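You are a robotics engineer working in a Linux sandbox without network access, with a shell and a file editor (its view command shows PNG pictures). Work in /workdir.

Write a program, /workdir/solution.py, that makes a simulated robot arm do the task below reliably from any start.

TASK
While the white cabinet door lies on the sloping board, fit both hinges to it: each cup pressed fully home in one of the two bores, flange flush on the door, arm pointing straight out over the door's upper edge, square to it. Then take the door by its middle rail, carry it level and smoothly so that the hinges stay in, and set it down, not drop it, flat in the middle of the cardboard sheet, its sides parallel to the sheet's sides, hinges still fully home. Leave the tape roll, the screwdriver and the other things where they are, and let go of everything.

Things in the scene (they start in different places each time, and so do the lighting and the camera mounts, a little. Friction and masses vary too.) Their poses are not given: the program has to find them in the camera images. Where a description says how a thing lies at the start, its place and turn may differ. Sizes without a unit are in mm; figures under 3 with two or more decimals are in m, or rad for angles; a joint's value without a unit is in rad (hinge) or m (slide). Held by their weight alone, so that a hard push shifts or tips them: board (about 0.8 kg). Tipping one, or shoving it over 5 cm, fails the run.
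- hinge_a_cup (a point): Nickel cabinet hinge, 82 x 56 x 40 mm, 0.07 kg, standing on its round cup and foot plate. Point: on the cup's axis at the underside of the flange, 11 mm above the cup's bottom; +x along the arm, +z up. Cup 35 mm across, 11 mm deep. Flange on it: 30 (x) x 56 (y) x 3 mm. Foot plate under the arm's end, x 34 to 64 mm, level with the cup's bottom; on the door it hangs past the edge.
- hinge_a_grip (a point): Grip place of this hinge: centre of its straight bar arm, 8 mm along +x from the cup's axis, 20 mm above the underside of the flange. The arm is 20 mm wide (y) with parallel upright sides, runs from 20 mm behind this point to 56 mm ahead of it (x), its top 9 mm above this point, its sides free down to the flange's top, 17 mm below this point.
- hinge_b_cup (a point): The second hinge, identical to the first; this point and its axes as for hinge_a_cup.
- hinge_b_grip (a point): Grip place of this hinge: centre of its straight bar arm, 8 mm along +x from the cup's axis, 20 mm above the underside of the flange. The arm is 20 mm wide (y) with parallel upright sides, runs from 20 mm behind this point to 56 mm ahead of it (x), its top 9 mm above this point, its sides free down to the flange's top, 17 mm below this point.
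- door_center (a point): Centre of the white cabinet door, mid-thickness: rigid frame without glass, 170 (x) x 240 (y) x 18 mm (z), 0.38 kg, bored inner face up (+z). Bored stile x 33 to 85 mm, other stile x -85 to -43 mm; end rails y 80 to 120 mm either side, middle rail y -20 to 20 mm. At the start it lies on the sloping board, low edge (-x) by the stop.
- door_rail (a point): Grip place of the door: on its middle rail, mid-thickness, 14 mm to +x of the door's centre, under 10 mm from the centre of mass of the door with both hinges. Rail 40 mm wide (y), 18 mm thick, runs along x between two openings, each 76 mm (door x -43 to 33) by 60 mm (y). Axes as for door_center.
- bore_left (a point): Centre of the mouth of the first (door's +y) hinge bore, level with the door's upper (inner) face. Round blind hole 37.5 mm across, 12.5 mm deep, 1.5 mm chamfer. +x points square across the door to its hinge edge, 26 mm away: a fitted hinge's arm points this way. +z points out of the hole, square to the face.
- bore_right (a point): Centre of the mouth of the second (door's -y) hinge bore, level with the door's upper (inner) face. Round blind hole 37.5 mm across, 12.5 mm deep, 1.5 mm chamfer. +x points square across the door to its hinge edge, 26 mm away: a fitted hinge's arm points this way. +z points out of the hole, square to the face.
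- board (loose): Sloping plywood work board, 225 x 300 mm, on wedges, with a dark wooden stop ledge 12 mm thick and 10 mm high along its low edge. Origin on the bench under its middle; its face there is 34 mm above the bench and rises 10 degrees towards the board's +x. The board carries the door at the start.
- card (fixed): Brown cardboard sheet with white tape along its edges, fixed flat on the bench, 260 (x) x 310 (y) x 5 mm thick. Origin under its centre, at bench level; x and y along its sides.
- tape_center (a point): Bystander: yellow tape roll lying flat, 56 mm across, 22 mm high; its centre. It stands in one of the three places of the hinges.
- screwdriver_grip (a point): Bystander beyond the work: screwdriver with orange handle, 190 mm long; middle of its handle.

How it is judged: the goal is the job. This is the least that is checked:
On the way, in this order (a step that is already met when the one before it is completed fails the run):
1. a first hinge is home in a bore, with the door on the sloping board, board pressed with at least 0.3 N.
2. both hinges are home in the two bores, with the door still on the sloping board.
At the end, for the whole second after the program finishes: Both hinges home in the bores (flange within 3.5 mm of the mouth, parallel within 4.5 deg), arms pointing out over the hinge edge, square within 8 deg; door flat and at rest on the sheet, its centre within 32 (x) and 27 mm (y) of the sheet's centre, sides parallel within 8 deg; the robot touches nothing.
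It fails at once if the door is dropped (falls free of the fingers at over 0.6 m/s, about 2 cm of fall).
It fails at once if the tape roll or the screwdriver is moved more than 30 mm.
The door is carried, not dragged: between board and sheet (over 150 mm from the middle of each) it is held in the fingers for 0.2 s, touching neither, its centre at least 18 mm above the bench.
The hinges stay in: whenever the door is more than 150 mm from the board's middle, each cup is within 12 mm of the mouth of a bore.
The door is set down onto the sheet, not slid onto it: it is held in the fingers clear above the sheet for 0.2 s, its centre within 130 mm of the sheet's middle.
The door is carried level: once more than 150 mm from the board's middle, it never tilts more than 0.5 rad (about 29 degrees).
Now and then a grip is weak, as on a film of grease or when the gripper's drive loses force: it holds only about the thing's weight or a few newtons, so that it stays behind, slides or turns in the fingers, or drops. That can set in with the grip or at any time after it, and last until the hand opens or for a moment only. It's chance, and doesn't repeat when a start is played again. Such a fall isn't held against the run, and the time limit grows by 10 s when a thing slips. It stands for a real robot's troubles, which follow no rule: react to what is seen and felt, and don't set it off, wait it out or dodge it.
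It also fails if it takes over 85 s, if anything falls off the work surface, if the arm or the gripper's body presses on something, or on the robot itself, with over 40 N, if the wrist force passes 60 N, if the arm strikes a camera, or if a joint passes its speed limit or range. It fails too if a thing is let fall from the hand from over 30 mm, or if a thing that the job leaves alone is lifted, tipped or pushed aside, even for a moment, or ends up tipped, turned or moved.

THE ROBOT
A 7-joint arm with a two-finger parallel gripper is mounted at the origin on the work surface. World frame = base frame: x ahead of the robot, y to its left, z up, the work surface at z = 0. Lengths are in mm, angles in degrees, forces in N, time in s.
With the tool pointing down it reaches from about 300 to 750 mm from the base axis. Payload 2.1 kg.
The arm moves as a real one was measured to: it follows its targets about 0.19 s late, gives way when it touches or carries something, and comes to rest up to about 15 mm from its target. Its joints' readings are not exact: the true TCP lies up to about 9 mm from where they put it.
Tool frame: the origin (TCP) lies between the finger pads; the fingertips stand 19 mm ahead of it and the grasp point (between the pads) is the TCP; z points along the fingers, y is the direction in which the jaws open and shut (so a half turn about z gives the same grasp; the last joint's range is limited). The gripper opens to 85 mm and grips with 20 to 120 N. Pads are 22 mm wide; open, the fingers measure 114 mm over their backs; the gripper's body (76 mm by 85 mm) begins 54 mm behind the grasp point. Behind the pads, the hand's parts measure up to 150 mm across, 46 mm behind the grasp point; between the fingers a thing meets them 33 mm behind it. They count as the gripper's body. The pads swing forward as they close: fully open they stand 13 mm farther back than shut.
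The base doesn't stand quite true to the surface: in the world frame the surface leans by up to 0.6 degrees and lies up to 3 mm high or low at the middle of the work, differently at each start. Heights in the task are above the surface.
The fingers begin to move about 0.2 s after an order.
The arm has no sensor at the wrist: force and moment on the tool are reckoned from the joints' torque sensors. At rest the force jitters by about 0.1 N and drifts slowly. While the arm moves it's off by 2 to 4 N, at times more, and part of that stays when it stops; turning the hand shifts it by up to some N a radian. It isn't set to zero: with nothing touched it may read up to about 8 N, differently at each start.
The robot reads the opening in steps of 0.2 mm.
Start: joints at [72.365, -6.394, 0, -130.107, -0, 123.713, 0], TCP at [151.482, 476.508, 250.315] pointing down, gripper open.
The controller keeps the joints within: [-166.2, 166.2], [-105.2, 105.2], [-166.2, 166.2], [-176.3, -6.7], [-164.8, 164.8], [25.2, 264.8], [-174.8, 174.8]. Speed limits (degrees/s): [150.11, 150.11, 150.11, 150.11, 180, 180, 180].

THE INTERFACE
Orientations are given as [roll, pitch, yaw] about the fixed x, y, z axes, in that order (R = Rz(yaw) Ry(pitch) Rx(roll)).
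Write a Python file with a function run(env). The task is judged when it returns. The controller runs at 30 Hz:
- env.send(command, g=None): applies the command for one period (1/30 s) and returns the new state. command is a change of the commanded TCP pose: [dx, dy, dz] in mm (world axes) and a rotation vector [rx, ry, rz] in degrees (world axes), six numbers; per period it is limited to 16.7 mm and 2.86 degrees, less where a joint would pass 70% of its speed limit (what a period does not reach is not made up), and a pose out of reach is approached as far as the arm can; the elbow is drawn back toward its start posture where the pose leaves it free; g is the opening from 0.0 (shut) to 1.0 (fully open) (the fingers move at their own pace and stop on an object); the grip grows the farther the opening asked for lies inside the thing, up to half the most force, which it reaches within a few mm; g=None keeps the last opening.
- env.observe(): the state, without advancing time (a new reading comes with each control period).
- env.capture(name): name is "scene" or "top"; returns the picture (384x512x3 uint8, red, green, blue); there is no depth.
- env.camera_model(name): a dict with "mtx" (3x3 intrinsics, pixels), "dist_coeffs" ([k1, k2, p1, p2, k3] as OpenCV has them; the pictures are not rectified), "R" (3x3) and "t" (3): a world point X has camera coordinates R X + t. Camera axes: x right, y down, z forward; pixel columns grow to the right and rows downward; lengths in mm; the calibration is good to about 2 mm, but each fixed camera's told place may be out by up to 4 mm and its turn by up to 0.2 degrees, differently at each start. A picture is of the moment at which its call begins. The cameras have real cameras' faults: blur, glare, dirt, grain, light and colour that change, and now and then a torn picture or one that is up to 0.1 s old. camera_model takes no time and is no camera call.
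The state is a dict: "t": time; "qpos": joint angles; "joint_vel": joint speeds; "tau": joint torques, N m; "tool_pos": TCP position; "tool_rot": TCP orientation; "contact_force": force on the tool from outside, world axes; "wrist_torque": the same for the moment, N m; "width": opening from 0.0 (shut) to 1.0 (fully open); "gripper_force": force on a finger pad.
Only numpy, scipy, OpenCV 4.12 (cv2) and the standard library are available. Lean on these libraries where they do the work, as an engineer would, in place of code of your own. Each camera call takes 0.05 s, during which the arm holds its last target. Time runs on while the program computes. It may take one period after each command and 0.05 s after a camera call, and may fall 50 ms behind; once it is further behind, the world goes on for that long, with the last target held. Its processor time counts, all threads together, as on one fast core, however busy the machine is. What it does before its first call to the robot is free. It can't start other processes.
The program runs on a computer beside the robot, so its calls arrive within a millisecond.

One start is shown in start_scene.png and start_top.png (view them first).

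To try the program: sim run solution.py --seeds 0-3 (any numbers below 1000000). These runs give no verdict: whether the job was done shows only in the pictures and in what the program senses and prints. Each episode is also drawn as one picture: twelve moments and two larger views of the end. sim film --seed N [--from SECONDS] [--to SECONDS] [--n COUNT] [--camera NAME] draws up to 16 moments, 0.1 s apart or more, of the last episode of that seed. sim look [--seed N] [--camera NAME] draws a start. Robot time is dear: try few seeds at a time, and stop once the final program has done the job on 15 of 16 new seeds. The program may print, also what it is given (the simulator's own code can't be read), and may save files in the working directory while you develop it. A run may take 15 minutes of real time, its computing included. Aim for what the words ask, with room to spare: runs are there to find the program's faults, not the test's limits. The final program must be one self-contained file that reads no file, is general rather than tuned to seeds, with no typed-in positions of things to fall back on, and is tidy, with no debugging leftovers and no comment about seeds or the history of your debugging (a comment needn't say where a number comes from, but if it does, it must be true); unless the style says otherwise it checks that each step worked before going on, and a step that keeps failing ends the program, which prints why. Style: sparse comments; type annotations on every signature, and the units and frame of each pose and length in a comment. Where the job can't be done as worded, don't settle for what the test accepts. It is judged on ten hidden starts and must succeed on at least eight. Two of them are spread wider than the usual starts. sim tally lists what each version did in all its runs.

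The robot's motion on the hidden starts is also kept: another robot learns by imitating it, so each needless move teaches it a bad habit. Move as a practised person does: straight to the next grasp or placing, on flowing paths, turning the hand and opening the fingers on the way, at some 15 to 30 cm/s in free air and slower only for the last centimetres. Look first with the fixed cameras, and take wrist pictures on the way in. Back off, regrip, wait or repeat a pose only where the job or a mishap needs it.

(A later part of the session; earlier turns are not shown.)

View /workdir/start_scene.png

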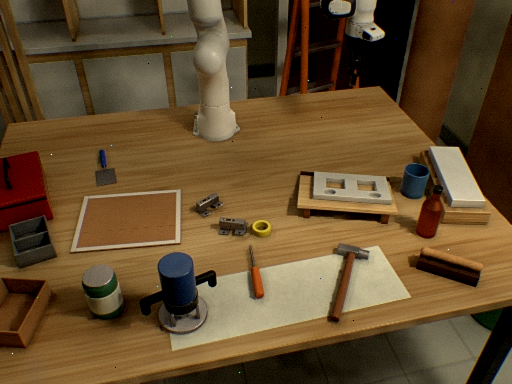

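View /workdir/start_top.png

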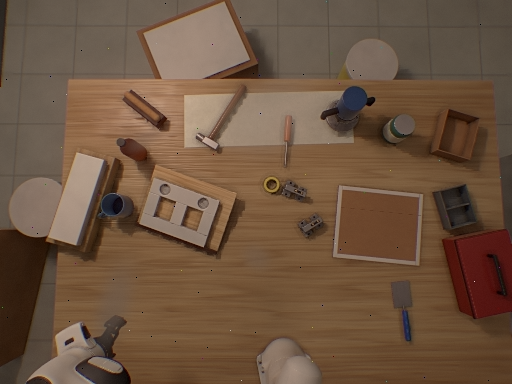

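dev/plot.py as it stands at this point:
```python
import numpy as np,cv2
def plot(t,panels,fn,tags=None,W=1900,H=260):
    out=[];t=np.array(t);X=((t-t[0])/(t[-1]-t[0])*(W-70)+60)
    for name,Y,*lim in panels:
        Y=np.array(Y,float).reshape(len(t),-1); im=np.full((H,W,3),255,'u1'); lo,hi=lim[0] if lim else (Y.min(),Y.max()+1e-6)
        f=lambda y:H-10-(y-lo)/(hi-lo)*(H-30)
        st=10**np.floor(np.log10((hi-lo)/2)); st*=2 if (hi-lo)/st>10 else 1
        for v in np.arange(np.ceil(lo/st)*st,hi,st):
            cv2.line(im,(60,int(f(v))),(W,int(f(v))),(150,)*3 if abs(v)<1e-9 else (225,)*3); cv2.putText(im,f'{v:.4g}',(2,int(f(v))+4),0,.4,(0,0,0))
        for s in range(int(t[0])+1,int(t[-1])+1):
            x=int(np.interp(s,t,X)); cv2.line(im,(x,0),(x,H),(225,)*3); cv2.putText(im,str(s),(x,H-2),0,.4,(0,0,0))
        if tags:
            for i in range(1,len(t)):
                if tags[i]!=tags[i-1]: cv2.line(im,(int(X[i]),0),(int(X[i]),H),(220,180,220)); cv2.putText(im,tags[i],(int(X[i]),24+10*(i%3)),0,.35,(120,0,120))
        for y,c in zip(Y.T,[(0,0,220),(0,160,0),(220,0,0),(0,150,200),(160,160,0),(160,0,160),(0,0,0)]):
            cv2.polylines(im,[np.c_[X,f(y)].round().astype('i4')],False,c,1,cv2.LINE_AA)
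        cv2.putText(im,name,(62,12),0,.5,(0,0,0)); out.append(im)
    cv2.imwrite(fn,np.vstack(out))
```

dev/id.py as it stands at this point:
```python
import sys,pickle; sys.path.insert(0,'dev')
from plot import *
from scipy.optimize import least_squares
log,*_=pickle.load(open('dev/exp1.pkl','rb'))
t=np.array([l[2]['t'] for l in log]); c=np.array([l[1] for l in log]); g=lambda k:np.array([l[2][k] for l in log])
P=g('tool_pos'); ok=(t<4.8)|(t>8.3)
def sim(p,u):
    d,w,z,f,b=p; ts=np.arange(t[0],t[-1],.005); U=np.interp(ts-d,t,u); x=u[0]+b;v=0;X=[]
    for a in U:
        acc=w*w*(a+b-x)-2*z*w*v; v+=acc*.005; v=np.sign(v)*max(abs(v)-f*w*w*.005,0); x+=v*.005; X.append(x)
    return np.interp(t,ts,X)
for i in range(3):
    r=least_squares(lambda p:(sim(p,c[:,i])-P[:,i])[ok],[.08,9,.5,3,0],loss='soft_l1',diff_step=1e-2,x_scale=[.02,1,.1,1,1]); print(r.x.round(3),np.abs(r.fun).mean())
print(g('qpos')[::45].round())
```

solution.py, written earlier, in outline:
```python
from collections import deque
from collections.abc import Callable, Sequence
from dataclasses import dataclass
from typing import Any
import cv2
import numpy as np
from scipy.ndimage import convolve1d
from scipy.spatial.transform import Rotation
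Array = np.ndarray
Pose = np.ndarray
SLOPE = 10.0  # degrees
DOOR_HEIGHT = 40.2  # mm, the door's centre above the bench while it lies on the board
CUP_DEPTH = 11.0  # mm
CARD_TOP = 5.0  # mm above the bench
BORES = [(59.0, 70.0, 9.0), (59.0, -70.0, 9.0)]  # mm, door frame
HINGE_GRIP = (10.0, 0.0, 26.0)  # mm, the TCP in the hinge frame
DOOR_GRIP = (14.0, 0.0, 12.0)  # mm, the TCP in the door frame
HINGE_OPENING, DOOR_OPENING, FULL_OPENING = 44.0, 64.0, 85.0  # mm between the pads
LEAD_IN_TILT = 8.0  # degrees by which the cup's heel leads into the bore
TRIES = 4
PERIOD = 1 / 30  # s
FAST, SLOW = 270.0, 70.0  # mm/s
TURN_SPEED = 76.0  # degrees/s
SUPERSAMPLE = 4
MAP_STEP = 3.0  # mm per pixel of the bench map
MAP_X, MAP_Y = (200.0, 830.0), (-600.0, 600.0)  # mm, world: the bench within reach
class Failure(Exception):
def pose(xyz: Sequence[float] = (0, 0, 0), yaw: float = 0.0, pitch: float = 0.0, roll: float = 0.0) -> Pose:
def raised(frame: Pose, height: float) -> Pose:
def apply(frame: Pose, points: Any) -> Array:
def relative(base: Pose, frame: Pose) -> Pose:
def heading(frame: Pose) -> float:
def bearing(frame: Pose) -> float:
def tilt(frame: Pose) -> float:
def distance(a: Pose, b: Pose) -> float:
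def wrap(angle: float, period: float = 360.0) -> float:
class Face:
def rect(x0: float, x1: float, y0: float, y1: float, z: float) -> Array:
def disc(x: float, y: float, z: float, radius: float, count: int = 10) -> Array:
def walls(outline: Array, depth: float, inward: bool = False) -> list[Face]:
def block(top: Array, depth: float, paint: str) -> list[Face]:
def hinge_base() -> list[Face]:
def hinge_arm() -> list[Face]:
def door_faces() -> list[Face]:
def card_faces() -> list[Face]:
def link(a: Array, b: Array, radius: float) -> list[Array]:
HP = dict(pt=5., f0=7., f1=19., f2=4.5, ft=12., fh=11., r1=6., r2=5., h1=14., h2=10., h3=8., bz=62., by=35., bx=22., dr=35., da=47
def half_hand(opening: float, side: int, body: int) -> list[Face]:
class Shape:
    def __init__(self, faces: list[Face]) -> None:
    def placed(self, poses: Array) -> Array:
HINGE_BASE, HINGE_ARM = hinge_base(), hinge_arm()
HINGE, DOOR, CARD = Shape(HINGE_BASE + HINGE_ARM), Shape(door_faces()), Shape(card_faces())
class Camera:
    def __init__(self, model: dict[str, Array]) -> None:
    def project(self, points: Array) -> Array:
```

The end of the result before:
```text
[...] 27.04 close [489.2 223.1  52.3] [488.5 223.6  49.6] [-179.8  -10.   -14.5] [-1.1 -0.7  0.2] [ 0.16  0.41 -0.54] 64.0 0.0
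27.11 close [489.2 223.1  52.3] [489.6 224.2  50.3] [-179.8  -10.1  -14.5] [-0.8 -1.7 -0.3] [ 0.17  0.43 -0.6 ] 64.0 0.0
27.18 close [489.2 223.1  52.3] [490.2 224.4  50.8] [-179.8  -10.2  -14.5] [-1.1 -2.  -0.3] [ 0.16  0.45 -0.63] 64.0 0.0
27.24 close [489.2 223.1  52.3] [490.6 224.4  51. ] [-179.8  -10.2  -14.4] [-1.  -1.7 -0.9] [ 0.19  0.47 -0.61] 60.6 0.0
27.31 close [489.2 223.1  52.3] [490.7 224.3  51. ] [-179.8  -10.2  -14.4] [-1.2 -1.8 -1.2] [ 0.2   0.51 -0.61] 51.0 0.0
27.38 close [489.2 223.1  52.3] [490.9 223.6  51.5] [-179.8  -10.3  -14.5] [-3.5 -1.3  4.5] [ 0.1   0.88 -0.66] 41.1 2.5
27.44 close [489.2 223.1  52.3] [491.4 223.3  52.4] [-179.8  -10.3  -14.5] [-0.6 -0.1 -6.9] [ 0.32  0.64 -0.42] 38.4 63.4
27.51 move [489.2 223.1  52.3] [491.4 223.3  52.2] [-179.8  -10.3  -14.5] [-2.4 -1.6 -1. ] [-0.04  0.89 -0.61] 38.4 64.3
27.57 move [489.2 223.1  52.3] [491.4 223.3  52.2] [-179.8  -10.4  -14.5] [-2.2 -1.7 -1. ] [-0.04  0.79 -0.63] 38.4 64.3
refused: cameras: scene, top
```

```bash
cd /workdir; cat > dev/id.py <<'E'
import sys,pickle; sys.path[:0]=['dev','.']
from plot import *
from solution import *
from scipy.optimize import least_squares
log,*_=pickle.load(open('dev/runs/1.pkl','rb'))
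t=np.array([l[3]['t'] for l in log]); ref=np.array([l[1] for l in log]); tr=np.array([l[2] for l in log]); c=ref-tr
P=np.array([coordinates(pose(l[3]['tool_pos'],*l[3]['tool_rot'][::-1])@pose(roll=180)) for l in log])
def cyl(X): return np.c_[np.hypot(X[:,0],X[:,1]),np.arctan2(X[:,1],X[:,0])*550,X[:,2:]]
ok=(t<5.8)|((t>7.4)&(t<10.5))|((t>14)&(t<17.2))|((t>18.5)&(t<21.3))|((t>24.8)&(t<27.2))|(t>33.3)
def sim(p,u):
    d,w,lag,f,b=p; ts=np.arange(t[0],t[-1],.005); U=np.interp(ts-d+1/60,t,u); x=u[0]+b;v=0;X=[]
    for a in U:
        acc=w*w*(a+b-x-lag*v); v+=acc*.005; v=np.sign(v)*max(abs(v)-f*w*w*.005,0); x+=v*.005; X.append(x)
    return np.interp(t,ts,X)
for nm,(C,Q) in (('xyz',(c,P)),('cyl',(cyl(c),cyl(P)))):
  for i in range(6 if nm=='xyz' else 2):
    r=least_squares(lambda p:(sim(p,C[:,i])-Q[:,i])[ok],[.08,9,.13,3 if i<3 else .3,0.1],loss='soft_l1',diff_step=1e-2,x_scale=[.02,1,.02,1,1],bounds=([0,3,0,0,-20],[.3,30,.5,20,20])); print(nm,i,r.x.round(3),np.abs(r.fun).mean())
E
python dev/id.py
```

```text
xyz 0 [2.160e-01 2.075e+01 5.000e-03 5.385e+00 2.290e-01] 3.444310865457958
xyz 1 [ 0.069  9.529  0.107  2.752 -1.448] 2.1909757381235635
xyz 2 [ 0.167 16.13   0.077  2.413 -3.783] 1.89279203562288
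xyz 3 [ 0.077 18.885  0.146  0.44  -0.202] 0.3269299587071491
xyz 4 [ 0.211 19.253  0.039  0.222 -0.47 ] 0.36007601207240647
xyz 5 [ 0.111 29.999  0.102  0.686  0.141] 0.3068597208327158
cyl 0 [0.066 6.745 0.18  5.012 0.047] 2.282081026547194
cyl 1 [ 0.096  9.32   0.097  0.509 -0.44 ] 1.9791024116316847
```

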